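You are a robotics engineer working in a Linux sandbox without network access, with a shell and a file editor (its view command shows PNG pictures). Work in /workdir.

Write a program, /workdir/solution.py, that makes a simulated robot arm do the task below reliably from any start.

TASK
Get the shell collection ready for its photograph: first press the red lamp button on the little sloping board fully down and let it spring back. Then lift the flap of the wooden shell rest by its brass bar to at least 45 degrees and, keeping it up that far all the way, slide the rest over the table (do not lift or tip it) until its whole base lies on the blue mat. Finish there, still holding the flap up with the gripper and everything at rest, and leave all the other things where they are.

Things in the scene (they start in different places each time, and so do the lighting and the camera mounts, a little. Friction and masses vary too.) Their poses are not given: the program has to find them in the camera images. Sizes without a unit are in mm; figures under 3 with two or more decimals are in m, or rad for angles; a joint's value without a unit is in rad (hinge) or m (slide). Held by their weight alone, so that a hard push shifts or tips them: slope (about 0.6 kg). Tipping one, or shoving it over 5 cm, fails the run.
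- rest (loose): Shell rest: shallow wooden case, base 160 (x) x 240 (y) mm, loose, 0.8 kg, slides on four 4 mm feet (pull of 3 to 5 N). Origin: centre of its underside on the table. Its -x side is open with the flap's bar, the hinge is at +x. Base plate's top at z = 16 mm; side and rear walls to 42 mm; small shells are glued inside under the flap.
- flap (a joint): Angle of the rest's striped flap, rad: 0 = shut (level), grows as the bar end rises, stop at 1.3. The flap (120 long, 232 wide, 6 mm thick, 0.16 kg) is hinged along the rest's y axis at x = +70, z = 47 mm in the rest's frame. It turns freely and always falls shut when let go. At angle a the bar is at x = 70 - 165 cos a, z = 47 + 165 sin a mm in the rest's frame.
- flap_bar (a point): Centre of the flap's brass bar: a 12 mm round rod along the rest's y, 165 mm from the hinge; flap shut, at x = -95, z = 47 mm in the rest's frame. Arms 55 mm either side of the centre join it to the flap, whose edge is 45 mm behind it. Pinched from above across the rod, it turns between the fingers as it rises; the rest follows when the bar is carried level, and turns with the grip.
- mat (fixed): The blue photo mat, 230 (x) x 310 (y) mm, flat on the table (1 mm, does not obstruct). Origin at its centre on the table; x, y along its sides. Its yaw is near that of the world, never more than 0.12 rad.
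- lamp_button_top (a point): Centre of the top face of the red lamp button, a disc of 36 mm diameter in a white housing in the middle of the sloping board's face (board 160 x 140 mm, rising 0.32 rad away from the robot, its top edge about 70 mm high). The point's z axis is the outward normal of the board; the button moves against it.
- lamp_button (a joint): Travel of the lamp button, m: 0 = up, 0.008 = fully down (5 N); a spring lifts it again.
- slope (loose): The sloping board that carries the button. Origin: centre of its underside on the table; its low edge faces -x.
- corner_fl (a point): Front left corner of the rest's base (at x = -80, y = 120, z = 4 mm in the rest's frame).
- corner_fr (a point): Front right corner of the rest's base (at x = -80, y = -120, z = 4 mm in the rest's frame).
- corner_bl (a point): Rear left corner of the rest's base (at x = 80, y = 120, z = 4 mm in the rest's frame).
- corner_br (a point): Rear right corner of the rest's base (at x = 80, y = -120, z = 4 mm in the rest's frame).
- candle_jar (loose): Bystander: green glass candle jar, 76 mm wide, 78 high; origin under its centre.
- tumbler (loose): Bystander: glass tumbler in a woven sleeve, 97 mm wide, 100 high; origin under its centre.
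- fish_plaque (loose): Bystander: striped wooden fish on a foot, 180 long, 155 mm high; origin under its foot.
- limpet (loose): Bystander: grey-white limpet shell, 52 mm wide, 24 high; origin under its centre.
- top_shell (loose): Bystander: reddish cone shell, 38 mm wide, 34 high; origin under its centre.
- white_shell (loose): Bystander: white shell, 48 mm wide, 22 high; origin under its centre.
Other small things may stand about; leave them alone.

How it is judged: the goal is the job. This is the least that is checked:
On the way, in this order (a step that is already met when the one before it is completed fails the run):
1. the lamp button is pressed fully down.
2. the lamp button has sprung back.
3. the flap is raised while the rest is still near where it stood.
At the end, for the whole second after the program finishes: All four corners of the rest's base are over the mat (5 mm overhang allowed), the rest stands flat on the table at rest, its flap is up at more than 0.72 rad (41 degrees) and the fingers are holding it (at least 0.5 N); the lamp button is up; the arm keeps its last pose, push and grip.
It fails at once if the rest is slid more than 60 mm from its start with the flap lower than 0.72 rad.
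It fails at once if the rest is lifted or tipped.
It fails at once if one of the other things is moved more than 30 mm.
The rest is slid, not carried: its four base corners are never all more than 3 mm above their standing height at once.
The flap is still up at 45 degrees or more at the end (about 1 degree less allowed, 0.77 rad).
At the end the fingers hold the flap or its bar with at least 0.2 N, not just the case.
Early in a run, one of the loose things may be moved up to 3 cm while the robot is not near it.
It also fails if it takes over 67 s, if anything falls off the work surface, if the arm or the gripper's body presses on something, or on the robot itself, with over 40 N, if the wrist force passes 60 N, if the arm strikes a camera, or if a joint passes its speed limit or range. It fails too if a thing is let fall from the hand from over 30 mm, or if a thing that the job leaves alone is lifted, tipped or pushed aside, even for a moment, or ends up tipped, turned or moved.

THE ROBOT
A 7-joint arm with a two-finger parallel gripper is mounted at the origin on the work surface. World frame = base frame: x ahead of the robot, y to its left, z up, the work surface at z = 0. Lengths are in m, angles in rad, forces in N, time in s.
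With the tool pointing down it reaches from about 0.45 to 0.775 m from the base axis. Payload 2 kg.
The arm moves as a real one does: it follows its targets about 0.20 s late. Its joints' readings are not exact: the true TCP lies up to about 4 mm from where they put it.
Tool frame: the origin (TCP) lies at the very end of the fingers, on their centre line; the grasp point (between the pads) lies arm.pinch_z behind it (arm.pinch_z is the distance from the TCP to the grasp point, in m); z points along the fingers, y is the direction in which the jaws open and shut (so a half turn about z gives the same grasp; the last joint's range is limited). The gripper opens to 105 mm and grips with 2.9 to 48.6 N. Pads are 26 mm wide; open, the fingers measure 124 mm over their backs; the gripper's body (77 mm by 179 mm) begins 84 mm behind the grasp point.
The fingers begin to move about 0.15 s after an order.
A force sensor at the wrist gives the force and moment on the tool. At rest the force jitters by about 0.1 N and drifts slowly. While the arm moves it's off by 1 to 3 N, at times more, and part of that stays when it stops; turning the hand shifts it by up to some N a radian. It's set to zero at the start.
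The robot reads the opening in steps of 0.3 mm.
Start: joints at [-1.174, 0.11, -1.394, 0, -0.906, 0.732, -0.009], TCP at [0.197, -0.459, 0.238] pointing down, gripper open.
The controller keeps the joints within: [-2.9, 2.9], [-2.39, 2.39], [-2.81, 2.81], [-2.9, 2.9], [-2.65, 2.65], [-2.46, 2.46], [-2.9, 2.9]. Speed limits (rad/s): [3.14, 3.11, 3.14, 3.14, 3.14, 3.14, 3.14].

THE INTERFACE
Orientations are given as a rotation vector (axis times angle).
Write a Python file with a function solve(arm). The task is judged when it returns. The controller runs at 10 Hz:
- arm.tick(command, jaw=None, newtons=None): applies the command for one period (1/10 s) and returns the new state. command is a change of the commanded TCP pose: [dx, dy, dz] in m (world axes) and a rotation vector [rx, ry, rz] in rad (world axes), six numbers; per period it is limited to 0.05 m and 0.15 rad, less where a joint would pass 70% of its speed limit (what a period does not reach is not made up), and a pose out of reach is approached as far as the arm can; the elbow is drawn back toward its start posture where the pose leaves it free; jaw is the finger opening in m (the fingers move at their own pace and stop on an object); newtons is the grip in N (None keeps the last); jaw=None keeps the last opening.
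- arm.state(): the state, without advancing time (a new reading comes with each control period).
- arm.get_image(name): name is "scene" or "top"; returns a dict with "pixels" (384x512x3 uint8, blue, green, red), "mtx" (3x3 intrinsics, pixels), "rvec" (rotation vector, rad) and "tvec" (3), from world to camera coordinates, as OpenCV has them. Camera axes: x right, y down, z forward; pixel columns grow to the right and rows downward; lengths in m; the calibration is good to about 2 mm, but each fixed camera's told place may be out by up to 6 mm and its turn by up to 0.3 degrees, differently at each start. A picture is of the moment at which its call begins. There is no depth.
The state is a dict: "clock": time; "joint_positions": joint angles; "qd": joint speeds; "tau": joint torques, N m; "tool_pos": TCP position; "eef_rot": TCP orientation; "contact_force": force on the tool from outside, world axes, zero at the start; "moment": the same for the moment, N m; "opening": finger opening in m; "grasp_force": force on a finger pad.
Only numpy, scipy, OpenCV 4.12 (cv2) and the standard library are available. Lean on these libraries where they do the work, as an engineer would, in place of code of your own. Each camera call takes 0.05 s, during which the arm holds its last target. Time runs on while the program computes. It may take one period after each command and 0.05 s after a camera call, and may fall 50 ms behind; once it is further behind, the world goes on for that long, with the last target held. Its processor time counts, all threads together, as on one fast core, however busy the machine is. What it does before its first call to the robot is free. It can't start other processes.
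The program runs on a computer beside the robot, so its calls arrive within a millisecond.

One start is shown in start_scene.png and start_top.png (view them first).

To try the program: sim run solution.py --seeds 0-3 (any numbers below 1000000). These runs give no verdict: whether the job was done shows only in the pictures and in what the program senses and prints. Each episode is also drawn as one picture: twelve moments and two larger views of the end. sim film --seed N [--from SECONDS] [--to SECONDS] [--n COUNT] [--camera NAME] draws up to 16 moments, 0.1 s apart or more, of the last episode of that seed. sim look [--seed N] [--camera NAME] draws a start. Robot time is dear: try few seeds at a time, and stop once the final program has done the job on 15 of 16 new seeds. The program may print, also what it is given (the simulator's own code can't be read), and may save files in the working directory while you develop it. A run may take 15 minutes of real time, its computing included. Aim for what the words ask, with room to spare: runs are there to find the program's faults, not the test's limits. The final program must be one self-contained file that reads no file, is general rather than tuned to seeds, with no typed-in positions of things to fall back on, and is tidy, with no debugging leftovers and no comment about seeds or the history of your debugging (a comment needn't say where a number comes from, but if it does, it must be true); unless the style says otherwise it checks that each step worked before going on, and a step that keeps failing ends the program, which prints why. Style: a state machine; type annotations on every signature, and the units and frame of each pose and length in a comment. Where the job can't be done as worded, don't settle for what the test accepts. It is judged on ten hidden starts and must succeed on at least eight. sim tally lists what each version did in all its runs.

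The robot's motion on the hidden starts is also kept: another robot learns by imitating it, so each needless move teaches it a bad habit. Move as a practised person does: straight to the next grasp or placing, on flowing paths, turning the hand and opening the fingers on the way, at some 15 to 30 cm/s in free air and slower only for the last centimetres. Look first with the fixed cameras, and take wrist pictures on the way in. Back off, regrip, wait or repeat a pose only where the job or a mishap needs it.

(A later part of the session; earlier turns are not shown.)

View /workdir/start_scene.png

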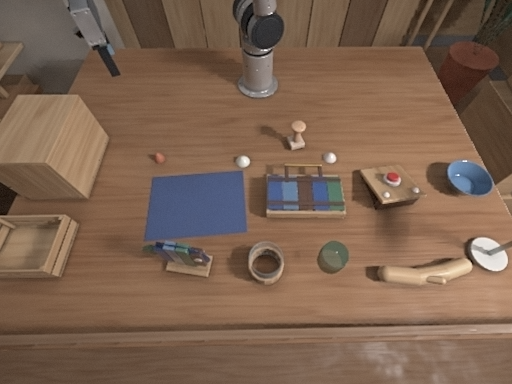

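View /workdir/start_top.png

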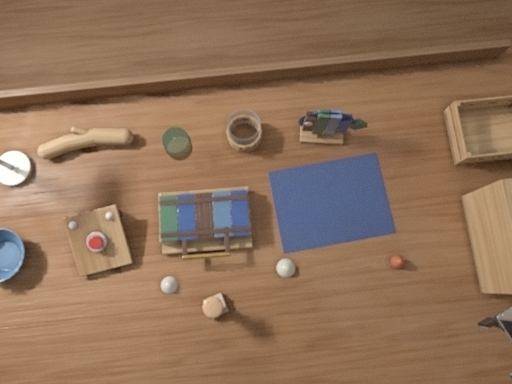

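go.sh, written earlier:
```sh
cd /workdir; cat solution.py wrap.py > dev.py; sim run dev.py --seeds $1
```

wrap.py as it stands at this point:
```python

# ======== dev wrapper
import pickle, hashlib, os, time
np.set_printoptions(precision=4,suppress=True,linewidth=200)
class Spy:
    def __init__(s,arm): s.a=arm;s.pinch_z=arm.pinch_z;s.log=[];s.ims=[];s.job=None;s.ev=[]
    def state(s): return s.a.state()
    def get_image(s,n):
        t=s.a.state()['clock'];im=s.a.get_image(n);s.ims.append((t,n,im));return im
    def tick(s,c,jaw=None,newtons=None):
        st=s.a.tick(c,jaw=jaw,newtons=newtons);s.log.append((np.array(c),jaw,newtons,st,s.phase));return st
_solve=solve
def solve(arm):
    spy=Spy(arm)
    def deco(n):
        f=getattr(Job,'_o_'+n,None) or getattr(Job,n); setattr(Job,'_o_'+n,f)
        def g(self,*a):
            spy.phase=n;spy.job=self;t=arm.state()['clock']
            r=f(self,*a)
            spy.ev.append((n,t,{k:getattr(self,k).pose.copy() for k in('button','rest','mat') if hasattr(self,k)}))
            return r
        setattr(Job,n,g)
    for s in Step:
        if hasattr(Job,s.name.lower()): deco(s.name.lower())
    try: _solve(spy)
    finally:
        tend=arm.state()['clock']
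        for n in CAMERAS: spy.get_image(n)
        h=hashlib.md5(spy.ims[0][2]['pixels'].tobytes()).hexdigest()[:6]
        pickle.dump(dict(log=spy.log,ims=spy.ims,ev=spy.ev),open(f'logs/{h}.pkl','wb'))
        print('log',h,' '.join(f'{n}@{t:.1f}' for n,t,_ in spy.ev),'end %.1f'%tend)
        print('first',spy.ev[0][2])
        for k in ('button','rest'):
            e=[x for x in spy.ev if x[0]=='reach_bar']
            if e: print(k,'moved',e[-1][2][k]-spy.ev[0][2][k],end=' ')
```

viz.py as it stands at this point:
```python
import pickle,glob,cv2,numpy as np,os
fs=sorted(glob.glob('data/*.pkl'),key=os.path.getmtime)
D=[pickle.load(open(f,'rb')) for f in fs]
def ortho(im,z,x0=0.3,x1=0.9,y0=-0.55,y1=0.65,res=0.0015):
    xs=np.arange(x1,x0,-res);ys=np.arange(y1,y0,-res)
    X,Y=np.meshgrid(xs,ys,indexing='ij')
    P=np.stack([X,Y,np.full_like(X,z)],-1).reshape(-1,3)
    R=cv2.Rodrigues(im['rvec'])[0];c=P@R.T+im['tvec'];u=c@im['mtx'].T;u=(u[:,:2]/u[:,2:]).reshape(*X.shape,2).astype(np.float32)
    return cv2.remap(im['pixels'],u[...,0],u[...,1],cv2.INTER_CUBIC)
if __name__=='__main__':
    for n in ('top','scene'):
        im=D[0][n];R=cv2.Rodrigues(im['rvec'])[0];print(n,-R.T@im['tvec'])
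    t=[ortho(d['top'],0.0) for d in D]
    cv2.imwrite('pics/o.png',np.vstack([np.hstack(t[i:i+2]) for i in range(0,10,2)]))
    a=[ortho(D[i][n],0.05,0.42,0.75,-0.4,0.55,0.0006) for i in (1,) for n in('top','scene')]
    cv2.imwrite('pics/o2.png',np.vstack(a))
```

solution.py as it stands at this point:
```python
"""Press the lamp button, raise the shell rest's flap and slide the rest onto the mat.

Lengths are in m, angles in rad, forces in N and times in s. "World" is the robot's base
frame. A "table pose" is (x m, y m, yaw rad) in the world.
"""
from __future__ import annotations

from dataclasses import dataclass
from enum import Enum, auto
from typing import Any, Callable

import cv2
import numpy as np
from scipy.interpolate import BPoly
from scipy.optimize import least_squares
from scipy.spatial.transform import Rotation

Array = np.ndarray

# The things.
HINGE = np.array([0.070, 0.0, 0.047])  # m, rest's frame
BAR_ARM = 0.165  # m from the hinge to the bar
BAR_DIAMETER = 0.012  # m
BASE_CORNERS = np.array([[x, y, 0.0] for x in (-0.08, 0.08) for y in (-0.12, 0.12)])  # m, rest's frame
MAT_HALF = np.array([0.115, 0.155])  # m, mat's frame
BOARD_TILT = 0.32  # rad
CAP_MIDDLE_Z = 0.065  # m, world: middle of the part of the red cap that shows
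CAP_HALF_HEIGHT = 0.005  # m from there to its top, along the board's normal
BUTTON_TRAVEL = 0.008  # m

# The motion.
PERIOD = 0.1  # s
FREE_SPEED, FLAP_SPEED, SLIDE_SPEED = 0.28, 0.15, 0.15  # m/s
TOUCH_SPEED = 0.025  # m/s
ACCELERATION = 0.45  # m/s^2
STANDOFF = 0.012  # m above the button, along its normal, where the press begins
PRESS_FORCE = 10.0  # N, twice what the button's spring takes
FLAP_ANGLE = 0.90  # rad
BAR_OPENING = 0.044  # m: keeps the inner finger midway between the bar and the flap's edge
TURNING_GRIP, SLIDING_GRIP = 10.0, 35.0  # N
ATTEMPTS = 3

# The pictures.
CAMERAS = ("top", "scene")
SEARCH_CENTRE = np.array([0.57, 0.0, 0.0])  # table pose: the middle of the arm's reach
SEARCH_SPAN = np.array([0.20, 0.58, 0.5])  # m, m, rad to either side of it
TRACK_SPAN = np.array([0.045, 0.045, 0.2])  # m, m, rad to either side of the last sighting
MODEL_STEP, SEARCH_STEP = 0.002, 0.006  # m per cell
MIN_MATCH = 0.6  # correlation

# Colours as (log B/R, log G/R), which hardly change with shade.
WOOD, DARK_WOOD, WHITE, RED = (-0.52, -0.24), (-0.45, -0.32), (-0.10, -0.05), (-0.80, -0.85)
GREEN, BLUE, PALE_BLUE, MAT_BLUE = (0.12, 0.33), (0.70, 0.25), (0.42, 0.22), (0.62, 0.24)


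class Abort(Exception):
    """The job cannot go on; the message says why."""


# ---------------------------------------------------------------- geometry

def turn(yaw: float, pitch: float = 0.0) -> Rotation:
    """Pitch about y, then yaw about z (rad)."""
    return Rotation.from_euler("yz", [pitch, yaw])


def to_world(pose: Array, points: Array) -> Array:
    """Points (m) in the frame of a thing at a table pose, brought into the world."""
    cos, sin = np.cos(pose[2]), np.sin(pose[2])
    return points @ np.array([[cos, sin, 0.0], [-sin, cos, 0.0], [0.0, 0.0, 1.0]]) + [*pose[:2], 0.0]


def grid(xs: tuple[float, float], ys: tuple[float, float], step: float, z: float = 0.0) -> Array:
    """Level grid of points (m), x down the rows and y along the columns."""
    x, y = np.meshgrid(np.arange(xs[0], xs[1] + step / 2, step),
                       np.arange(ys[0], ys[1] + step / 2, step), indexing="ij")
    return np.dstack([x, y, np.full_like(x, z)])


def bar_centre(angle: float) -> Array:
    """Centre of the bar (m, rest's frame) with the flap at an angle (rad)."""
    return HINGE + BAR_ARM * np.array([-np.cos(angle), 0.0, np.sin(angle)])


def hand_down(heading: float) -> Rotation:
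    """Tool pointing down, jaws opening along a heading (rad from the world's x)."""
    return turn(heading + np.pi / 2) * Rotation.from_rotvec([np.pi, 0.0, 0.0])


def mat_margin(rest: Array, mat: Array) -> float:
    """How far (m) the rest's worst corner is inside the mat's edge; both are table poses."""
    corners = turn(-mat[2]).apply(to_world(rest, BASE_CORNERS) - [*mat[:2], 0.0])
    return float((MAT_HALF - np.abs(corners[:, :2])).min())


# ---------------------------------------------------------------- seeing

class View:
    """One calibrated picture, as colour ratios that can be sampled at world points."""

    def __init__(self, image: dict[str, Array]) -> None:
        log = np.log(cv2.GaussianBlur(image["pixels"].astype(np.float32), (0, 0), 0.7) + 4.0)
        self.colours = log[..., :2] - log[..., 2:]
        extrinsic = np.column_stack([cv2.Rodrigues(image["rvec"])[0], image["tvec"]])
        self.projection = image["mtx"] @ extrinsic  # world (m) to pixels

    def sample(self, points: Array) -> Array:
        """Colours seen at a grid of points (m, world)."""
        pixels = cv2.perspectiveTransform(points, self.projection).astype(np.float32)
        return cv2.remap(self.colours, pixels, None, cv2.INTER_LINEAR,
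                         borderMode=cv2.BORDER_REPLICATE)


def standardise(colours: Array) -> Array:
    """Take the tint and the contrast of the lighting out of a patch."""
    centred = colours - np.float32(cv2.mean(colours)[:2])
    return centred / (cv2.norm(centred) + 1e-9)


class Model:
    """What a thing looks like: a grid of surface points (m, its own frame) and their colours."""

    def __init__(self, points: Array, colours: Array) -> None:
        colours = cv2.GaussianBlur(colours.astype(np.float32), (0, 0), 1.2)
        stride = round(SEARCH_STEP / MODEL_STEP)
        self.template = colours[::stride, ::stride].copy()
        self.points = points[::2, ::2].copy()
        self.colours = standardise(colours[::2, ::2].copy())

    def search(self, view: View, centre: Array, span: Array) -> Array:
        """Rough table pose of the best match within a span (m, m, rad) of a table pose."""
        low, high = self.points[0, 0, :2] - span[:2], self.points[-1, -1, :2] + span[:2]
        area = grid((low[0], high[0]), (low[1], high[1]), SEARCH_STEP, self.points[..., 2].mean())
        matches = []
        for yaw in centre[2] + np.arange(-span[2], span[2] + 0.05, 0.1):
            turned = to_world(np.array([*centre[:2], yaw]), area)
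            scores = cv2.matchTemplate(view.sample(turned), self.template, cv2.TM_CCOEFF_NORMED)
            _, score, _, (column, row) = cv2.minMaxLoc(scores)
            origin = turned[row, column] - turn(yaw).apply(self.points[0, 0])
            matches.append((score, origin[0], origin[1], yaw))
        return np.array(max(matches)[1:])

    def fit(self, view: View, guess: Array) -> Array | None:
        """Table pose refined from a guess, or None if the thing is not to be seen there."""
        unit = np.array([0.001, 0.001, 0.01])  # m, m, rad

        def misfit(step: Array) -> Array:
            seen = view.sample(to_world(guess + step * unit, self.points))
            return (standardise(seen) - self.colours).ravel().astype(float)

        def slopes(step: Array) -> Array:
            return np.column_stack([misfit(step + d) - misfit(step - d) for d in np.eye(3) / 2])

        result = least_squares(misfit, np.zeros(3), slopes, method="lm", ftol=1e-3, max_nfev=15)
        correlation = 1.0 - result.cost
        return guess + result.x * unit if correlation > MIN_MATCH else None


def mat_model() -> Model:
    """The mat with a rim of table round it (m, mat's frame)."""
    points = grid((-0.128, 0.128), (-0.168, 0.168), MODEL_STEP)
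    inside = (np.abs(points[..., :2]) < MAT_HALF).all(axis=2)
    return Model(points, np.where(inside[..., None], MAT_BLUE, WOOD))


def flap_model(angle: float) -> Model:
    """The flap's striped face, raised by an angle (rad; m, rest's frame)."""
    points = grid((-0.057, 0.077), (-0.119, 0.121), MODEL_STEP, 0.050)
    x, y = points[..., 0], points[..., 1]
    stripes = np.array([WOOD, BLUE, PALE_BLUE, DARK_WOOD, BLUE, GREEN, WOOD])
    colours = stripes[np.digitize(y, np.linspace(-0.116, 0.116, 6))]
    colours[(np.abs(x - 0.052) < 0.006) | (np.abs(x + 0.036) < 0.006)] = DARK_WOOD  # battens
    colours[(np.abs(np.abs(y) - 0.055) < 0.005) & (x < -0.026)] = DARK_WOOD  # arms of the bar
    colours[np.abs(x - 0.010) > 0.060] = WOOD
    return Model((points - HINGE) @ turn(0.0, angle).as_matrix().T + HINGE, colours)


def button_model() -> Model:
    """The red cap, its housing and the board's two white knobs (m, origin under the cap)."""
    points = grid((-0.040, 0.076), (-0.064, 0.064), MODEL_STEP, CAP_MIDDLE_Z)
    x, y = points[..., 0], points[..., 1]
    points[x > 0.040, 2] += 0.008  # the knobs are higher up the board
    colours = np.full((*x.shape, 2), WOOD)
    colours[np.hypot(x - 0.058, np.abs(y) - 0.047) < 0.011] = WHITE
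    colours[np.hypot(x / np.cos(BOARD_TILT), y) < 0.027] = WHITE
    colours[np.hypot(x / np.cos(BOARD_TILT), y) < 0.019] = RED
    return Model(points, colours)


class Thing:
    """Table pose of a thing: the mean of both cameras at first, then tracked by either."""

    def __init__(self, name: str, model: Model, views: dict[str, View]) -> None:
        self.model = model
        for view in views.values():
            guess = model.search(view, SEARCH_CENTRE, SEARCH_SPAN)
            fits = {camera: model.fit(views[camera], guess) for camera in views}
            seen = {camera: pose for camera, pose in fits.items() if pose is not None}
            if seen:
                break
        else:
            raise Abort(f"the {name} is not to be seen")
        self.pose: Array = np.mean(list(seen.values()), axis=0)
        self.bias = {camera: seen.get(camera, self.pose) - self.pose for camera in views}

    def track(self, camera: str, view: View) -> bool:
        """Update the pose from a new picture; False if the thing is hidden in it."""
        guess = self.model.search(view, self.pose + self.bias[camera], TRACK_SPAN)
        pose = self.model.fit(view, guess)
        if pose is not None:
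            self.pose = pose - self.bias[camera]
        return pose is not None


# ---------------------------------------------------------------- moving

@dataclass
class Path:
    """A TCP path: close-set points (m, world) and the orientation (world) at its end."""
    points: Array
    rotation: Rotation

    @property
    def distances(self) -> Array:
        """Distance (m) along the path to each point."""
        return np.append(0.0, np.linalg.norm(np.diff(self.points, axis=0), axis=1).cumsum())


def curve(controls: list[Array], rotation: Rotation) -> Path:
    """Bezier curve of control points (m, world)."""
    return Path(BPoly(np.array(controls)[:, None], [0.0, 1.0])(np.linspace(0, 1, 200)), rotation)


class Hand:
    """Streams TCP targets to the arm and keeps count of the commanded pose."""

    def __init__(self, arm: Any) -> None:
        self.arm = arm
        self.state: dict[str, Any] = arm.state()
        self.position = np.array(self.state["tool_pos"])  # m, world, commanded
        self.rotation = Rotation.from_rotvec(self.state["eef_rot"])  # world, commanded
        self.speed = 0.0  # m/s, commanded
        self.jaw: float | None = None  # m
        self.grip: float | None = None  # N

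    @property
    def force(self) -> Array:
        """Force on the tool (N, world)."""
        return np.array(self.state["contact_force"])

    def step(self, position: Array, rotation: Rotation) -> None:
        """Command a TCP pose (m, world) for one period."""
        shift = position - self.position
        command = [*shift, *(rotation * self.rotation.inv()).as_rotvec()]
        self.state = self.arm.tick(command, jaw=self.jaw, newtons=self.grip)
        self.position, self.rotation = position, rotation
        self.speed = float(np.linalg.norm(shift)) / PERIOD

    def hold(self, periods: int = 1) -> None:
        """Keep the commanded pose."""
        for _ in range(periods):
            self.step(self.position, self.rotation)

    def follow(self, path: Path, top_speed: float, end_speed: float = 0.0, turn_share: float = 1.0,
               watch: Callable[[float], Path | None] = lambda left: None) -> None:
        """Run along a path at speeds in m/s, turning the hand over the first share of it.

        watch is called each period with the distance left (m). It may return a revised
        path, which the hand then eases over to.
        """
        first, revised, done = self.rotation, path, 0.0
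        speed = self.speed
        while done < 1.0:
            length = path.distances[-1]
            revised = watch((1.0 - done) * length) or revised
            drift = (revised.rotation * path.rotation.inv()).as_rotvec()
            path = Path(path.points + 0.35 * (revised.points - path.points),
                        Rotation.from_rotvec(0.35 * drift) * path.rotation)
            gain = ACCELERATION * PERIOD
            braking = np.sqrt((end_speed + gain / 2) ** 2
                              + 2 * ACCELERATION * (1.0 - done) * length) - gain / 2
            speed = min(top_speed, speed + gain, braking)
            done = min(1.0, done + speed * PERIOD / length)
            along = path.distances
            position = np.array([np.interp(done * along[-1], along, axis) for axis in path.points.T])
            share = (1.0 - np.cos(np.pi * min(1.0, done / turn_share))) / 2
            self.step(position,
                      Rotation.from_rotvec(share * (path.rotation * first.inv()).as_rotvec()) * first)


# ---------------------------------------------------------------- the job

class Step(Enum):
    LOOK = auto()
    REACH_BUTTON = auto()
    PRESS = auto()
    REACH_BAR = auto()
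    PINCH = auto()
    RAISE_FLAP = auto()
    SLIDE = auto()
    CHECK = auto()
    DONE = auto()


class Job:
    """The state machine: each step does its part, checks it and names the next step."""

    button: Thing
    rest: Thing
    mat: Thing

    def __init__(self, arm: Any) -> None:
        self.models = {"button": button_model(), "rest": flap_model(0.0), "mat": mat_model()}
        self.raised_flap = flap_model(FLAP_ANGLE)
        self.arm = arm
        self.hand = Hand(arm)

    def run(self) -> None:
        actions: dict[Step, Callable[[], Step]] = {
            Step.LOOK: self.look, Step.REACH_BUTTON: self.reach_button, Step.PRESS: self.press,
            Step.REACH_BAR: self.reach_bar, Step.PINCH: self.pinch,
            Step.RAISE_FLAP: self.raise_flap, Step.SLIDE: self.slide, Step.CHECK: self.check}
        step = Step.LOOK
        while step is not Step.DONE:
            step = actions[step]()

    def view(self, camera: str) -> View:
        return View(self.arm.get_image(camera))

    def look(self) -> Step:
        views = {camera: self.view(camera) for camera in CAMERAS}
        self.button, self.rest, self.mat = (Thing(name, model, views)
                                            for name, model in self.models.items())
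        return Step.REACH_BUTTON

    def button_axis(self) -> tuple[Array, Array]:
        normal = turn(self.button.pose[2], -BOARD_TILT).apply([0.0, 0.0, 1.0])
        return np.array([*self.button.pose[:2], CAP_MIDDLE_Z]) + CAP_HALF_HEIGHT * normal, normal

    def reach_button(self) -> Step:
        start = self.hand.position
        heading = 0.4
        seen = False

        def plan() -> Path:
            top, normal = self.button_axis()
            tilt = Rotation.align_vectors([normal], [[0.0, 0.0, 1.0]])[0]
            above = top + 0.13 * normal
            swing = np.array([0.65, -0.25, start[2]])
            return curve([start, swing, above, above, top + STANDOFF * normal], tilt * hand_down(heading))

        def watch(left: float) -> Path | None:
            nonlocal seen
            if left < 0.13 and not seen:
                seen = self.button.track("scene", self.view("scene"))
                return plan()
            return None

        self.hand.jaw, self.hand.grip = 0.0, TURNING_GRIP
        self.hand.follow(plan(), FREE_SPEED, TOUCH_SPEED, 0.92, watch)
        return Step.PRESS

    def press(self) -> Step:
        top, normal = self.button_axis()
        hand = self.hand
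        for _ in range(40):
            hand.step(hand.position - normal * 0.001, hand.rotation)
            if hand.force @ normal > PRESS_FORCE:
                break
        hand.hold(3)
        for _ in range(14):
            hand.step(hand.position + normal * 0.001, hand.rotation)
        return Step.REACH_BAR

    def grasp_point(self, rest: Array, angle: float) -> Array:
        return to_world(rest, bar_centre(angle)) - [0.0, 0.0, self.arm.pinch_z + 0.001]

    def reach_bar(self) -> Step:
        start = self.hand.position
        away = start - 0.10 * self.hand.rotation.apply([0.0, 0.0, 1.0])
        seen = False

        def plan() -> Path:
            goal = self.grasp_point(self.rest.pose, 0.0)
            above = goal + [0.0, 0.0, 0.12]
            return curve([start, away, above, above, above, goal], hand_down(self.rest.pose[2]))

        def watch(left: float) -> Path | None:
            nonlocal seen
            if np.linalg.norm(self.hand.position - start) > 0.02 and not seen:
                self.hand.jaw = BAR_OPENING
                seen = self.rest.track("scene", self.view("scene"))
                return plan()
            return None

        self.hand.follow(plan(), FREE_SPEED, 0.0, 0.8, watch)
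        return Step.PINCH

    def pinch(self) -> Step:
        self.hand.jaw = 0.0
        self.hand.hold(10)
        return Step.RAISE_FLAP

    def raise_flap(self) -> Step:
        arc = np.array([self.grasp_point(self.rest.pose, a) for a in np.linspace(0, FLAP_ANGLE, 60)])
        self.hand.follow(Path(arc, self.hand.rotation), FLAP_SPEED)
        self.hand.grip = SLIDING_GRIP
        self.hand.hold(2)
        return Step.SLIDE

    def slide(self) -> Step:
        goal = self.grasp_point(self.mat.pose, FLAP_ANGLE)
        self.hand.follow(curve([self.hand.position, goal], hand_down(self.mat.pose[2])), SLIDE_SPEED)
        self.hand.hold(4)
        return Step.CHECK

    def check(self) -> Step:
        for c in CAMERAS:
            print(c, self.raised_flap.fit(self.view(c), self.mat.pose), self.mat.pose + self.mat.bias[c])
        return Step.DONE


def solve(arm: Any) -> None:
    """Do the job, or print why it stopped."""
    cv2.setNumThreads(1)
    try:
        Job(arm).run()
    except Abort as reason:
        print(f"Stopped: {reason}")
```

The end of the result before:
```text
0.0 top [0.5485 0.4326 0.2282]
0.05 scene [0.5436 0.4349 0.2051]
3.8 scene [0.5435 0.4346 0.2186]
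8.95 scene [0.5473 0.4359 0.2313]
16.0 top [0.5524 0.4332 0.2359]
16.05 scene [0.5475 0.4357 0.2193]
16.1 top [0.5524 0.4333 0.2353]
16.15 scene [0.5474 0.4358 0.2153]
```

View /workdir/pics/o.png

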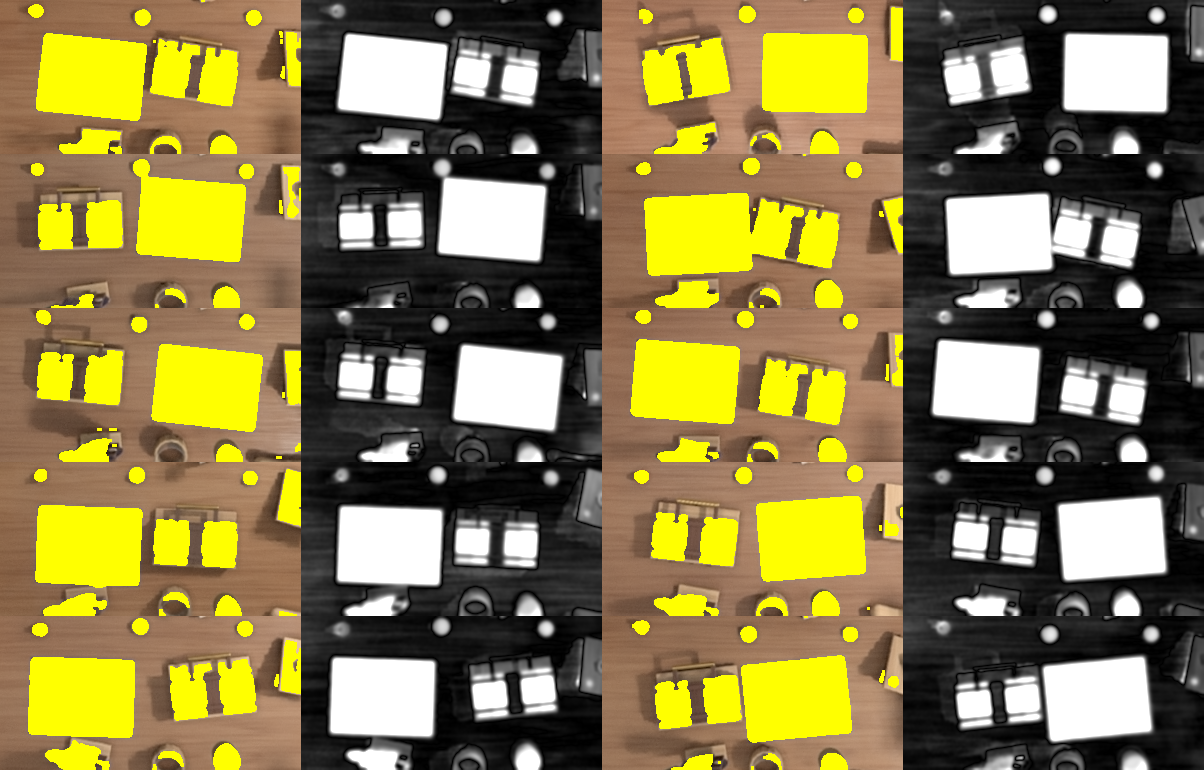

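```bash
cd /workdir; python3 - <<'E'
s=open('solution.py').read()
a=s.index('# ---------------------------------------------------------------- moving')
head=s[:a]
head=head.replace('''BUTTON_TRAVEL = 0.008  # m
''','''BUTTON_TRAVEL = 0.008  # m
MIN_FLAP_ANGLE = np.pi / 4  # rad
UP = np.array([0.0, 0.0, 1.0])  # world
''')
head=head.replace('''BASE_CORNERS = np.array([[x, y, 0.0] for x in (-0.08, 0.08) for y in (-0.12, 0.12)])  # m, rest's frame
MAT_HALF = np.array([0.115, 0.155])  # m, mat's frame
''','''BASE_HALF = np.array([0.080, 0.120])  # m, half sides of the base, rest's frame
MAT_HALF = np.array([0.115, 0.155])  # m, half sides of the mat, mat's frame
''')
head=head.replace('''PRESS_FORCE = 10.0  # N, twice what the button's spring takes
''','''PRESS_FORCE = 8.0  # N, well above the 5 N that the button's spring takes
FORCE_LIMIT = 20.0  # N at the wrist: a path is given up beyond it
''')
head=head.replace('''ATTEMPTS = 3
''','''CLEARANCE = 0.020  # m wanted between the sliding rest and other things
MAT_MARGIN = 0.012  # m wanted between the rest's corners and the mat's edge
ATTEMPTS = 3
''')
head=head.replace('''

# ---------------------------------------------------------------- geometry
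''','''

class Blocked(Exception):
    """The hand met an unexpected force on its path."""


# ---------------------------------------------------------------- geometry
''')
head=head.replace('''def mat_margin(rest: Array, mat: Array) -> float:
    """How far (m) the rest's worst corner is inside the mat's edge; both are table poses."""
    corners = turn(-mat[2]).apply(to_world(rest, BASE_CORNERS) - [*mat[:2], 0.0])
    return float((MAT_HALF - np.abs(corners[:, :2])).min())
''','''def box(half: Array, height: float = 0.0) -> Array:
    """Corners (m, its own frame) of a box on the table with these half sides and height (m)."""
    return np.array([[x, y, z] for x in (-half[0], half[0]) for y in (-half[1], half[1])
                     for z in (0.0, height)])


def outside(pose: Array, half: Array, points: Array) -> Array:
    """How far (m) points (m, world) lie outside a rectangle at a table pose; negative inside."""
    local = (points - [*pose[:2], 0.0]) @ turn(pose[2]).as_matrix()
    return (np.abs(local[:, :2]) - half).max(axis=1)


def ease(share: float) -> float:
    """Smooth rise from 0 to 1 as a share goes from 0 to 1."""
    return float(1.0 - np.cos(np.pi * min(1.0, share))) / 2
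''')
head=head.replace('''                         borderMode=cv2.BORDER_REPLICATE)

''','''                         borderMode=cv2.BORDER_REPLICATE)

    def obstacles(self, known: list[Array]) -> Array:
        """Table points (m, world) not coloured like the table, bar the known boxes (m, world)."""
        area = grid(*zip(SEARCH_CENTRE[:2] - SEARCH_SPAN[:2], SEARCH_CENTRE[:2] + SEARCH_SPAN[:2]), 0.004)
        greenness = cv2.GaussianBlur(self.sample(area)[..., 1], (0, 0), 1.0)
        odd = (np.abs(greenness - np.median(greenness)) > 0.065).astype(np.uint8)
        points = area[cv2.morphologyEx(odd, cv2.MORPH_OPEN, np.ones((3, 3), np.uint8)) > 0]
        unexplained = np.ones(self.colours.shape[:2], np.uint8)
        for corners in known:
            pixels = cv2.perspectiveTransform(corners[None], self.projection)
            cv2.fillConvexPoly(unexplained, cv2.convexHull(pixels.round().astype(np.int32)), 0)
        pixels = cv2.perspectiveTransform(points[None], self.projection).astype(np.float32)
        return points[cv2.remap(unexplained, pixels, None, cv2.INTER_NEAREST)[0] > 0]

''')
head=head.replace('''    def track(self, camera: str, view: View) -> bool:
        """Update the pose from a new picture; False if the thing is hidden in it."""
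        guess = self.model.search(view, self.pose + self.bias[camera], TRACK_SPAN)
''','''    def as_seen(self, camera: str) -> Array:
        """The table pose at which a camera, with its own error, shows the thing."""
        return self.pose + self.bias[camera]

    def track(self, camera: str, view: View) -> bool:
        """Update the pose from a new picture; False if the thing is hidden in it."""
        guess = self.model.search(view, self.as_seen(camera), TRACK_SPAN)
''')
tail='''# ---------------------------------------------------------------- moving

@dataclass
class Path:
    """A path of the TCP."""
    points: Array  # m, world, close-set
    rotation: Rotation  # world: the tool's orientation at the end
    turn_share: float  # the share of the path over which the hand turns to it

    @property
    def distances(self) -> Array:
        """Distance (m) along the path to each point."""
        return np.append(0.0, np.linalg.norm(np.diff(self.points, axis=0), axis=1).cumsum())

    def at(self, share: float) -> Array:
        """The point (m, world) at a share of the path's length."""
        along = self.distances
        return np.array([np.interp(share * along[-1], along, axis) for axis in self.points.T])

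    def toward(self, other: Path, share: float) -> Path:
        """This path, shifted a share of the way to another."""
        return Path(self.points + share * (other.points - self.points),
                    (other.rotation * self.rotation.inv()) ** share * self.rotation, self.turn_share)


def bezier(*controls: Array) -> Array:
    """Close-set points (m, world) on the Bezier curve of these control points (m, world)."""
    return BPoly(np.array(controls)[:, None], [0.0, 1.0])(np.linspace(0.0, 1.0, 200))


class Hand:
    """Streams TCP targets to the arm and keeps count of the commanded pose."""

    def __init__(self, arm: Any) -> None:
        self.arm = arm
        self.state: dict[str, Any] = arm.state()
        self.position = np.array(self.state["tool_pos"])  # m, world, commanded
        self.rotation = Rotation.from_rotvec(self.state["eef_rot"])  # world, commanded
        self.speed = 0.0  # m/s, commanded
        self.jaw: float | None = None  # m
        self.grip = TURNING_GRIP  # N

    def step(self, position: Array, rotation: Rotation) -> None:
        """Command a TCP pose (m, world) for one period."""
        shift = position - self.position
        command = [*shift, *(rotation * self.rotation.inv()).as_rotvec()]
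        self.state = self.arm.tick(command, jaw=self.jaw, newtons=self.grip)
        self.position, self.rotation = position, rotation
        self.speed = float(np.linalg.norm(shift)) / PERIOD

    def move(self, velocity: Array) -> None:
        """Move at a velocity (m/s, world) for one period."""
        self.step(self.position + velocity * PERIOD, self.rotation)

    def hold_until(self, ready: Callable[[], bool], timeout: float) -> bool:
        """Keep the commanded pose until a condition holds; False after a timeout (s)."""
        for _ in range(round(timeout / PERIOD)):
            self.step(self.position, self.rotation)
            if ready():
                return True
        return False

    def follow(self, path: Path, top_speed: float, end_speed: float = 0.0,
               watch: Callable[[float], Path | None] = lambda left: None) -> None:
        """Run along a path (speeds in m/s).

        watch is called each period with the distance left (m). It may return a revised
        path, which the hand then eases over to.
        """
        first, revised, done, speed = self.rotation, path, 0.0, self.speed
        gain = ACCELERATION * PERIOD  # m/s
        while done < 1.0:
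            length = path.distances[-1]
            left = (1.0 - done) * length
            revised = watch(left) or revised
            braking = np.sqrt((end_speed + gain / 2) ** 2 + 2 * ACCELERATION * left) - gain / 2
            speed = min(top_speed, speed + gain, braking)
            done = 1.0 if left - speed * PERIOD < 0.001 else done + speed * PERIOD / length
            path = path.toward(revised, 0.4 if done < 1.0 else 1.0)
            self.step(path.at(done), (path.rotation * first.inv()) ** ease(done / path.turn_share) * first)
            if np.linalg.norm(self.state["contact_force"]) > FORCE_LIMIT:
                self.step(np.array(self.state["tool_pos"]), self.rotation)
                self.speed = 0.0
                raise Blocked

    def holds_bar(self) -> bool:
        """Whether the fingers are pressing on something as thick as the bar."""
        return bool(abs(self.state["opening"] - BAR_DIAMETER) < 0.004
                    and self.state["grasp_force"] > TURNING_GRIP / 3)

    def is_still(self) -> bool:
        """Whether the arm has come to rest."""
        return bool(np.abs(self.state["qd"]).max() < 0.005)


# ---------------------------------------------------------------- the job

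class Step(Enum):
    LOOK = auto()
    REACH_BUTTON = auto()
    PRESS = auto()
    REACH_BAR = auto()
    PINCH = auto()
    RAISE_FLAP = auto()
    SLIDE = auto()
    CHECK = auto()
    DONE = auto()


class Job:
    """The state machine: each step does its part, checks it and names the next step."""

    button: Thing
    rest: Thing
    mat: Thing
    obstacles: Array  # m, world: table points that the rest should keep clear of

    def __init__(self, arm: Any) -> None:
        self.models = {"button": button_model(), "rest": flap_model(0.0), "mat": mat_model()}
        self.raised_flap = flap_model(FLAP_ANGLE)
        self.failures: Counter[Step] = Counter()
        self.arm = arm
        self.hand = Hand(arm)
        self.start_rotation = self.hand.rotation  # world, pointing down
        self.pinch_height = 0.0  # m, world: the TCP's reading as the shut flap's bar is pinched

    def run(self) -> None:
        """Go through the steps until the job is done."""
        actions: dict[Step, Callable[[], Step]] = {
            Step.LOOK: self.look, Step.REACH_BUTTON: self.reach_button, Step.PRESS: self.press,
            Step.REACH_BAR: self.reach_bar, Step.PINCH: self.pinch,
            Step.RAISE_FLAP: self.raise_flap, Step.SLIDE: self.slide, Step.CHECK: self.check}
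        step = Step.LOOK
        while step is not Step.DONE:
            try:
                step = actions[step]()
            except Blocked:
                reason = f"the hand was blocked during {step.name}"
                if step not in (Step.REACH_BUTTON, Step.REACH_BAR):
                    raise Abort(reason) from None
                step = self.retry(step, reason)

    def retry(self, step: Step, reason: str) -> Step:
        """Go back to a step, unless it has had all its attempts."""
        self.failures[step] += 1
        if self.failures[step] >= ATTEMPTS:
            raise Abort(f"{reason} ({ATTEMPTS} attempts)")
        print(f"Trying again: {reason}")
        return step

    def view(self, camera: str) -> View:
        """A new picture."""
        return View(self.arm.get_image(camera))

    def approach(self, thing: Thing, plan: Callable[[], Path], jaw: float, end_speed: float) -> None:
        """Fly to a thing, setting the jaw (m) and looking again on the way in case it has moved."""
        start, seen = self.hand.position, False

        def watch(left: float) -> Path | None:
            nonlocal seen
            if np.linalg.norm(self.hand.position - start) > 0.015:
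                self.hand.jaw = jaw
            if seen or not 0.05 < left < 0.15:
                return None
            seen = thing.track("scene", self.view("scene"))
            return plan()

        self.hand.follow(plan(), FREE_SPEED, end_speed, watch)

    def button_normal(self) -> Array:
        """The board's outward normal (world)."""
        return turn(self.button.pose[2], -BOARD_TILT).apply(UP)

    def grasp_point(self, rest: Array, angle: float) -> Array:
        """TCP (m, world) that pinches the bar, for a table pose of the rest and a flap angle (rad)."""
        return to_world(rest, bar_centre(angle)) - self.arm.pinch_z * UP

    def flap_is_up(self) -> bool:
        """Whether the bar is in the fingers and high enough."""
        rise = self.hand.state["tool_pos"][2] - self.pinch_height  # m
        return self.hand.holds_bar() and bool(rise > BAR_ARM * np.sin(MIN_FLAP_ANGLE))

    def map_obstacles(self) -> None:
        """Look from above for whatever stands on the table beside the rest and the mat."""
        view = self.view("top")
        self.rest.track("top", view)
        known = [to_world(self.rest.as_seen("top"), box(BASE_HALF + 0.008, 0.050)),
                 to_world(self.rest.as_seen("top"), box(np.array([0.014, 0.070])) + bar_centre(0.0)),
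                 to_world(self.mat.as_seen("top"), box(MAT_HALF + 0.008))]
        self.obstacles = view.obstacles(known) - [*self.mat.bias["top"][:2], 0.0]

    def crowding(self, path: Path) -> float:
        """Summed squares (m^2) of the clearance that the rest lacks when slid along a path."""
        total = 0.0
        for share in np.linspace(0.0, 1.0, 20):
            yaw = self.rest.pose[2] + ease(share / path.turn_share) * (self.mat.pose[2] - self.rest.pose[2])
            centre = path.at(share) - turn(yaw).apply(bar_centre(FLAP_ANGLE))
            gaps = outside(np.array([*centre[:2], yaw]), BASE_HALF, self.obstacles)
            total += (CLEARANCE - gaps.min(initial=CLEARANCE)) ** 2
        return total

    def look(self) -> Step:
        """Find the button, the rest and the mat."""
        views = {camera: self.view(camera) for camera in CAMERAS}
        self.button, self.rest, self.mat = (Thing(name, model, views)
                                            for name, model in self.models.items())
        return Step.REACH_BUTTON

    def reach_button(self) -> Step:
        """Swing round the base to just above the button, shut fingers square to the board."""
        start = self.hand.position

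        def plan() -> Path:
            normal = self.button_normal()
            top = np.array([*self.button.pose[:2], CAP_MIDDLE_Z]) + CAP_HALF_HEIGHT * normal
            above = top + 0.13 * normal
            sweep = 0.4 * (np.arctan2(top[1], top[0]) - np.arctan2(start[1], start[0]))  # rad
            swing = turn(sweep).apply(start) / np.cos(sweep)  # on the tangent round the base
            swing[2] = max(start[2], above[2])
            tilt = Rotation.align_vectors([normal], [UP])[0]
            return Path(bezier(start, swing, above, above, top + STANDOFF * normal),
                        tilt * self.start_rotation, 0.92)

        self.approach(self.button, plan, 0.0, TOUCH_SPEED)
        return Step.PRESS

    def press(self) -> Step:
        """Push the button to its stop and let it up, feeling its travel both ways."""
        hand, normal = self.hand, self.button_normal()
        stroke = (normal + UP) / np.linalg.norm(normal + UP)  # steeper, so as not to shove the board
        start = hand.position
        readings: list[float] = []  # N along the normal
        touches: list[float] = []  # m along the normal, where the fingers felt something

        def feel() -> tuple[float, float, bool]:
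            """Height (m) and force (N) along the normal, and whether the fingers touch."""
            readings.append(float(hand.state["contact_force"] @ normal))
            height = float(hand.state["tool_pos"] @ normal)
            force = readings[-1] - float(np.median(readings[:4]))
            touching = hand.state["grasp_force"] > 0.2 or force > 2.5
            if touching:
                touches.append(height)
            return height, force, touching

        height, force, touching = feel()
        while force < PRESS_FORCE:
            if (start - hand.position) @ normal > STANDOFF + BUTTON_TRAVEL + 0.018:
                return self.retry(Step.REACH_BUTTON, "the fingers did not meet the button's stop")
            hand.move(-stroke * TOUCH_SPEED * np.clip(1.0 - force / PRESS_FORCE, 0.3, 1.0))
            height, force, touching = feel()
        self.map_obstacles()

        while touching and height - min(touches) < BUTTON_TRAVEL / 2:
            if (hand.position - start) @ normal > STANDOFF:
                raise Abort("the hand does not come off the button")
            hand.move(normal * 1.5 * TOUCH_SPEED)
            height, force, touching = feel()
        if max(touches) - min(touches) < BUTTON_TRAVEL / 2:
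            return self.retry(Step.REACH_BUTTON, "what the fingers pressed did not give way")
        if height - min(touches) < BUTTON_TRAVEL / 2:
            return self.retry(Step.REACH_BUTTON, "the button did not follow the fingers back up")
        return Step.REACH_BAR

    def reach_bar(self) -> Step:
        """Arc over to the bar and come down with a finger on either side of it."""
        start = self.hand.position
        away = start - 0.10 * self.hand.rotation.apply(UP)
        if self.failures[Step.REACH_BAR]:
            self.hand.jaw, self.hand.grip = BAR_OPENING, TURNING_GRIP
            self.hand.hold_until(lambda: self.hand.state["opening"] > BAR_OPENING / 2, 1.0)

        def plan() -> Path:
            goal = self.grasp_point(self.rest.pose, 0.0)
            above = goal + 0.12 * UP
            return Path(bezier(start, away, above, above, goal + 0.07 * UP, goal),
                        hand_down(self.rest.pose[2]), 0.75)

        self.approach(self.rest, plan, BAR_OPENING, 0.0)
        return Step.PINCH

    def pinch(self) -> Step:
        """Close on the bar, lightly, so that it can turn between the fingers."""
        self.hand.jaw = 0.0
        if not self.hand.hold_until(self.hand.holds_bar, 1.0):
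            return self.retry(Step.REACH_BAR, "the fingers did not close on the bar")
        self.pinch_height = float(self.hand.state["tool_pos"][2])
        return Step.RAISE_FLAP

    def raise_flap(self) -> Step:
        """Carry the bar round the hinge, and firm the grip at the top."""
        hand = self.hand

        def watch(left: float) -> None:
            if left < 0.005:
                hand.grip = SLIDING_GRIP

        arc = np.array([self.grasp_point(self.rest.pose, a) for a in np.linspace(0.0, FLAP_ANGLE, 60)])
        hand.follow(Path(arc, hand.rotation, 1.0), FLAP_SPEED, 0.0, watch)
        hand.grip = SLIDING_GRIP
        if not (self.flap_is_up() or hand.hold_until(self.flap_is_up, 0.5)):
            return self.retry(Step.REACH_BAR, "the flap did not come up with the fingers")
        return Step.SLIDE

    def slide(self) -> Step:
        """Carry the bar level to the mat, bowing the path only if something stands close to it."""
        start = self.hand.position
        span = self.grasp_point(self.mat.pose, FLAP_ANGLE) - self.grasp_point(self.rest.pose, FLAP_ANGLE)
        rotation = turn(self.mat.pose[2] - self.rest.pose[2]) * self.hand.rotation
        bows = np.outer([0.0, 0.04, -0.04, 0.08, -0.08, 0.14, -0.14], np.cross(UP, span))  # m, world
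        paths = [Path(bezier(start, start + 0.15 * span + bow, start + 0.5 * span + bow / 2, start + span),
                      rotation, turn_share) for bow in bows for turn_share in (0.8, 0.4)]

        def watch(left: float) -> None:
            if not self.flap_is_up():
                raise Abort(f"the flap was lost {left:.2f} m short of the mat")

        self.hand.follow(min(paths, key=self.crowding), SLIDE_SPEED, 0.0, watch)
        self.hand.hold_until(self.hand.is_still, 1.0)
        return Step.CHECK

    def check(self) -> Step:
        """See that the rest stands well inside the mat with its flap held up."""
        if not self.flap_is_up():
            raise Abort("the flap is no longer held up")
        view, mat = self.view("scene"), self.mat.as_seen("scene")
        fits = (self.raised_flap.fit(view, mat + [0.0, slip, 0.0]) for slip in (0.0, 0.03, -0.03))
        rest = next((pose for pose in fits if pose is not None), None)
        if rest is None:
            return self.retry(Step.CHECK, "the raised flap is not to be seen over the mat")
        if outside(mat, MAT_HALF, to_world(rest, box(BASE_HALF))).max() > -MAT_MARGIN:
            self.rest.pose = rest - self.mat.bias["scene"]
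            return self.retry(Step.SLIDE, "the rest is not well inside the mat")
        return Step.DONE


def solve(arm: Any) -> None:
    """Do the job, or print why it stopped."""
    cv2.setNumThreads(1)
    try:
        Job(arm).run()
    except Abort as reason:
        print(f"Stopped: {reason}")
    else:
        print("Done: button pressed, rest on the mat, flap held up.")
'''
head=head.replace("from dataclasses","from collections import Counter\nfrom dataclasses")
open('solution.py','w').write(head+tail)

w=open('wrap.py').read()
w=w.replace("ev=spy.ev)","ev=spy.ev,obs=getattr(spy.job,'obstacles',None))")
open('wrap.py','w').write(w)
E
cat > ana.py <<'E'
import sys,pickle,glob,os
from solution import *
np.set_printoptions(precision=1,suppress=True,linewidth=200)
fs=sorted(glob.glob('logs/*.pkl'),key=os.path.getmtime)[-int(sys.argv[1]):]
bm=button_model();angs=np.arange(.7,1.11,.025);FM=[flap_model(a) for a in angs];tiles=[]
for f in fs:
    d=pickle.load(open(f,'rb'));L=d['log'];ims=d['ims'];P=d['ev'][-1][2]
    sc=[(t,View(i)) for t,n,i in ims if n=='scene']
    b0=bm.fit(sc[1][1],P['button']);b1=bm.fit(sc[-1][1],P['button'])
    n=turn(P['button'][2],-.32).apply(UP)
    pr=[l[3] for l in L if l[4]=='press'];h=np.array([s['tool_pos']@n for s in pr]);g=np.array([s['grasp_force'] for s in pr]);F=[s['contact_force']@n for s in pr]
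    top=np.array([*P['button'][:2],.065])@n+.005
    mat=mat_model().fit(sc[0][1],P['mat'])
    cs=[]
    for m in FM:
        p=m.fit(sc[-1][1],mat)
        cs.append((float((standardise(sc[-1][1].sample(to_world(p,m.points)))*m.colours).sum()) if p is not None else 0,p))
    k=int(np.argmax([c[0] for c in cs]));r=FM[8].fit(sc[-1][1],mat)
    sl=[l[3] for l in L if l[4]=='slide'];rf=[l[3] for l in L if l[4]=='raise_flap'];pn=[l[3] for l in L if l[4]=='pinch']
    pos=np.array([s['tool_pos'] for s in sl]);u=pos[-1]-pos[0];u/=np.linalg.norm(u)
    gap=min(outside(np.array([*(s['tool_pos']-turn(y).apply(bar_centre(.9)))[:2],y]),BASE_HALF,d['obs']).min() for s in sl for y in [np.arctan2(*Rotation.from_rotvec(s['eef_rot']).apply([0,1,0])[1::-1])])
    print(f[5:11],'touch %.1f bottom %.1f Fmax %.1f'%((h[g>.2].max()-top)*1e3,(h.min()-top)*1e3,max(F)),'board',(b1-b0)*1e3 if b0 is not None and b1 is not None else None,
      '| pinchF',pn[-1]['contact_force'],'liftFz %.1f slideF %.1f'%(min(s['contact_force'][2] for s in rf),max(np.linalg.norm(s['contact_force']) for s in sl)),
      'rise-ang %.2f vis-ang %.2f c %.2f'%(np.arcsin((pos[:,2].min()-pn[-1]['tool_pos'][2])/.165),angs[k],cs[k][0]),'err',(r-mat)*1e3,'margin %.0f'%(-1e3*outside(mat,MAT_HALF,to_world(r,box(BASE_HALF))).max()),
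      'gap %.0f bow %.0f'%(gap*1e3,1e3*np.abs(np.cross(pos-pos[0],u)[:,2]).max()))
    G=grid((0.3,0.86),(-0.5,0.56),0.003)
    t=[i for _,n_,i in ims if n_=='top'];row=[]
    for im in (t[1],t[-1]):
        v=View(im);v.colours=im['pixels'];row.append(v.sample(G))
    for p in d['obs']:
        i,j=int((p[0]-.3)/.003),int((p[1]+.5)/.003)
        if 0<=j<G.shape[1]: row[0][i,j]=(0,255,255)
    for p in pos: row[0][int((p[0]-.3)/.003),int((p[1]+.5)/.003)]=(0,0,255)
    row.append(cv2.resize(ims[-1][2]['pixels'][100:300,100:440],(320,row[0].shape[0])))
    tiles.append(np.hstack(row))
if len(tiles)>5:
    if len(tiles)%2: tiles.append(tiles[0]*0)
    tiles=[np.hstack(tiles[i:i+2]) for i in range(0,len(tiles),2)]
cv2.imwrite('pics/o.png',np.vstack(tiles))
E
bash go.sh 0-3; python3 ana.py 4
```

View /workdir/pics/o.png

```text
seed 0: ran (14.24 s, 0.14 s of it while the program computed)
  peaks (forces smoothed over 0.04 s; joint_speed as a share of its limit): {'wrist_N': 23.79, 'joint_speed': 0.21}
  printed:
    Done: button pressed, rest on the mat, flap held up.
    log 41236f look@0.0 reach_button@0.2 press@4.5 reach_bar@6.4 pinch@8.5 raise_flap@8.9 slide@10.1 check@12.8 end 12.8
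    first {'button': array([0.546 , 0.4337, 0.2187]), 'rest': array([ 0.5868,  0.0959, -0.194 ]), 'mat': array([ 0.5985, -0.1937,  0.0594])}
    button moved [-0.     -0.0002  0.0076] rest moved [ 0.003  -0.0173  0.0017] 
seed 1: ran (16.0 s, 0.1 s of it while the program computed)
  peaks (forces smoothed over 0.04 s; joint_speed as a share of its limit): {'wrist_N': 26.38, 'joint_speed': 0.25}
  printed:
    Done: button pressed, rest on the mat, flap held up.
    log 16a47c look@0.0 reach_button@0.1 press@4.5 reach_bar@6.2 pinch@9.6 raise_flap@10.0 slide@11.2 check@14.6 end 14.6
    first {'button': array([ 0.4576,  0.4351, -0.1169]), 'rest': array([ 0.5692, -0.226 ,  0.1817]), 'mat': array([ 0.5817,  0.1542, -0.0206])}
    button moved [ 0.0001 -0.0002  0.0154] rest moved [ 0.0229 -0.0099 -0.0005] 
seed 2: ran (14.22 s, 0.12 s of it while the program computed)
  peaks (forces smoothed over 0.04 s; joint_speed as a share of its limit): {'wrist_N': 21.93, 'joint_speed': 0.23}
  printed:
    Done: button pressed, rest on the mat, flap held up.
    log f5ee05 look@0.0 reach_button@0.2 press@4.5 reach_bar@6.3 pinch@8.3 raise_flap@8.7 slide@9.9 check@12.8 end 12.8
    first {'button': array([ 0.518 ,  0.4305, -0.0333]), 'rest': array([ 0.5643,  0.1012, -0.163 ]), 'mat': array([ 0.5854, -0.2049, -0.1065])}
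    button moved [-0.0001 -0.0002  0.0001] rest moved [0.0149 0.0101 0.0025] 
seed 3: ran (15.6 s, 0.1 s of it while the program computed)
  peaks (forces smoothed over 0.04 s; joint_speed as a share of its limit): {'wrist_N': 25.85, 'joint_speed': 0.25}
  printed:
    Done: button pressed, rest on the mat, flap held up.
    log d034cb look@0.0 reach_button@0.1 press@4.5 reach_bar@6.2 pinch@9.5 raise_flap@9.9 slide@11.1 check@14.2 end 14.2
    first {'button': array([ 0.4652,  0.4219, -0.0296]), 'rest': array([ 0.5553, -0.231 ,  0.0346]), 'mat': array([ 0.5556,  0.0929, -0.0806])}
    button moved [-0.0001 -0.0003  0.0058] rest moved [ 0.0208 -0.0084 -0.0006] 
seed 0 drawn, picture: /workdir/pics/film_15_0.png
seed 1 drawn, picture: /workdir/pics/film_15_1.png
seed 2 drawn, picture: /workdir/pics/film_15_2.png
seed 3 drawn, picture: /workdir/pics/film_15_3.png
4 run
41236f touch -0.2 bottom -7.9 Fmax 23.9 board [ 0.1 -1.  -2. ] | pinchF [-0.7  0.3  1.9] liftFz -2.6 slideF 6.1 rise-ang 0.89 vis-ang 0.90 c 0.85 err [  1.2   2.1 -22.1] margin 31 gap 4 bow 23
f5ee05 touch -0.7 bottom -7.8 Fmax 22.1 board [ 0.8 -1.5 -0.2] | pinchF [-1.1 -0.1  1.5] liftFz -3.4 slideF 6.1 rise-ang 0.89 vis-ang 0.95 c 0.85 err [  3.8   3.8 -22.3] margin 29 gap -63 bow 27
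d034cb touch 0.4 bottom -7.4 Fmax 25.1 board [ 1.2 -1.  -1.3] | pinchF [-1.8 -1.2  2.7] liftFz -2.6 slideF 6.0 rise-ang 0.88 vis-ang 0.90 c 0.84 err [ 2.4 -3.7 -9.9] margin 31 gap 25 bow 5
16a47c touch 0.4 bottom -7.0 Fmax 26.4 board [ 0.6 -1.7 10.2] | pinchF [-1.7  1.1  3.4] liftFz -2.5 slideF 5.6 rise-ang 0.88 vis-ang 1.08 c 0.77 err [ 6.1 -7.6 -0.4] margin 28 gap 54 bow 5
```

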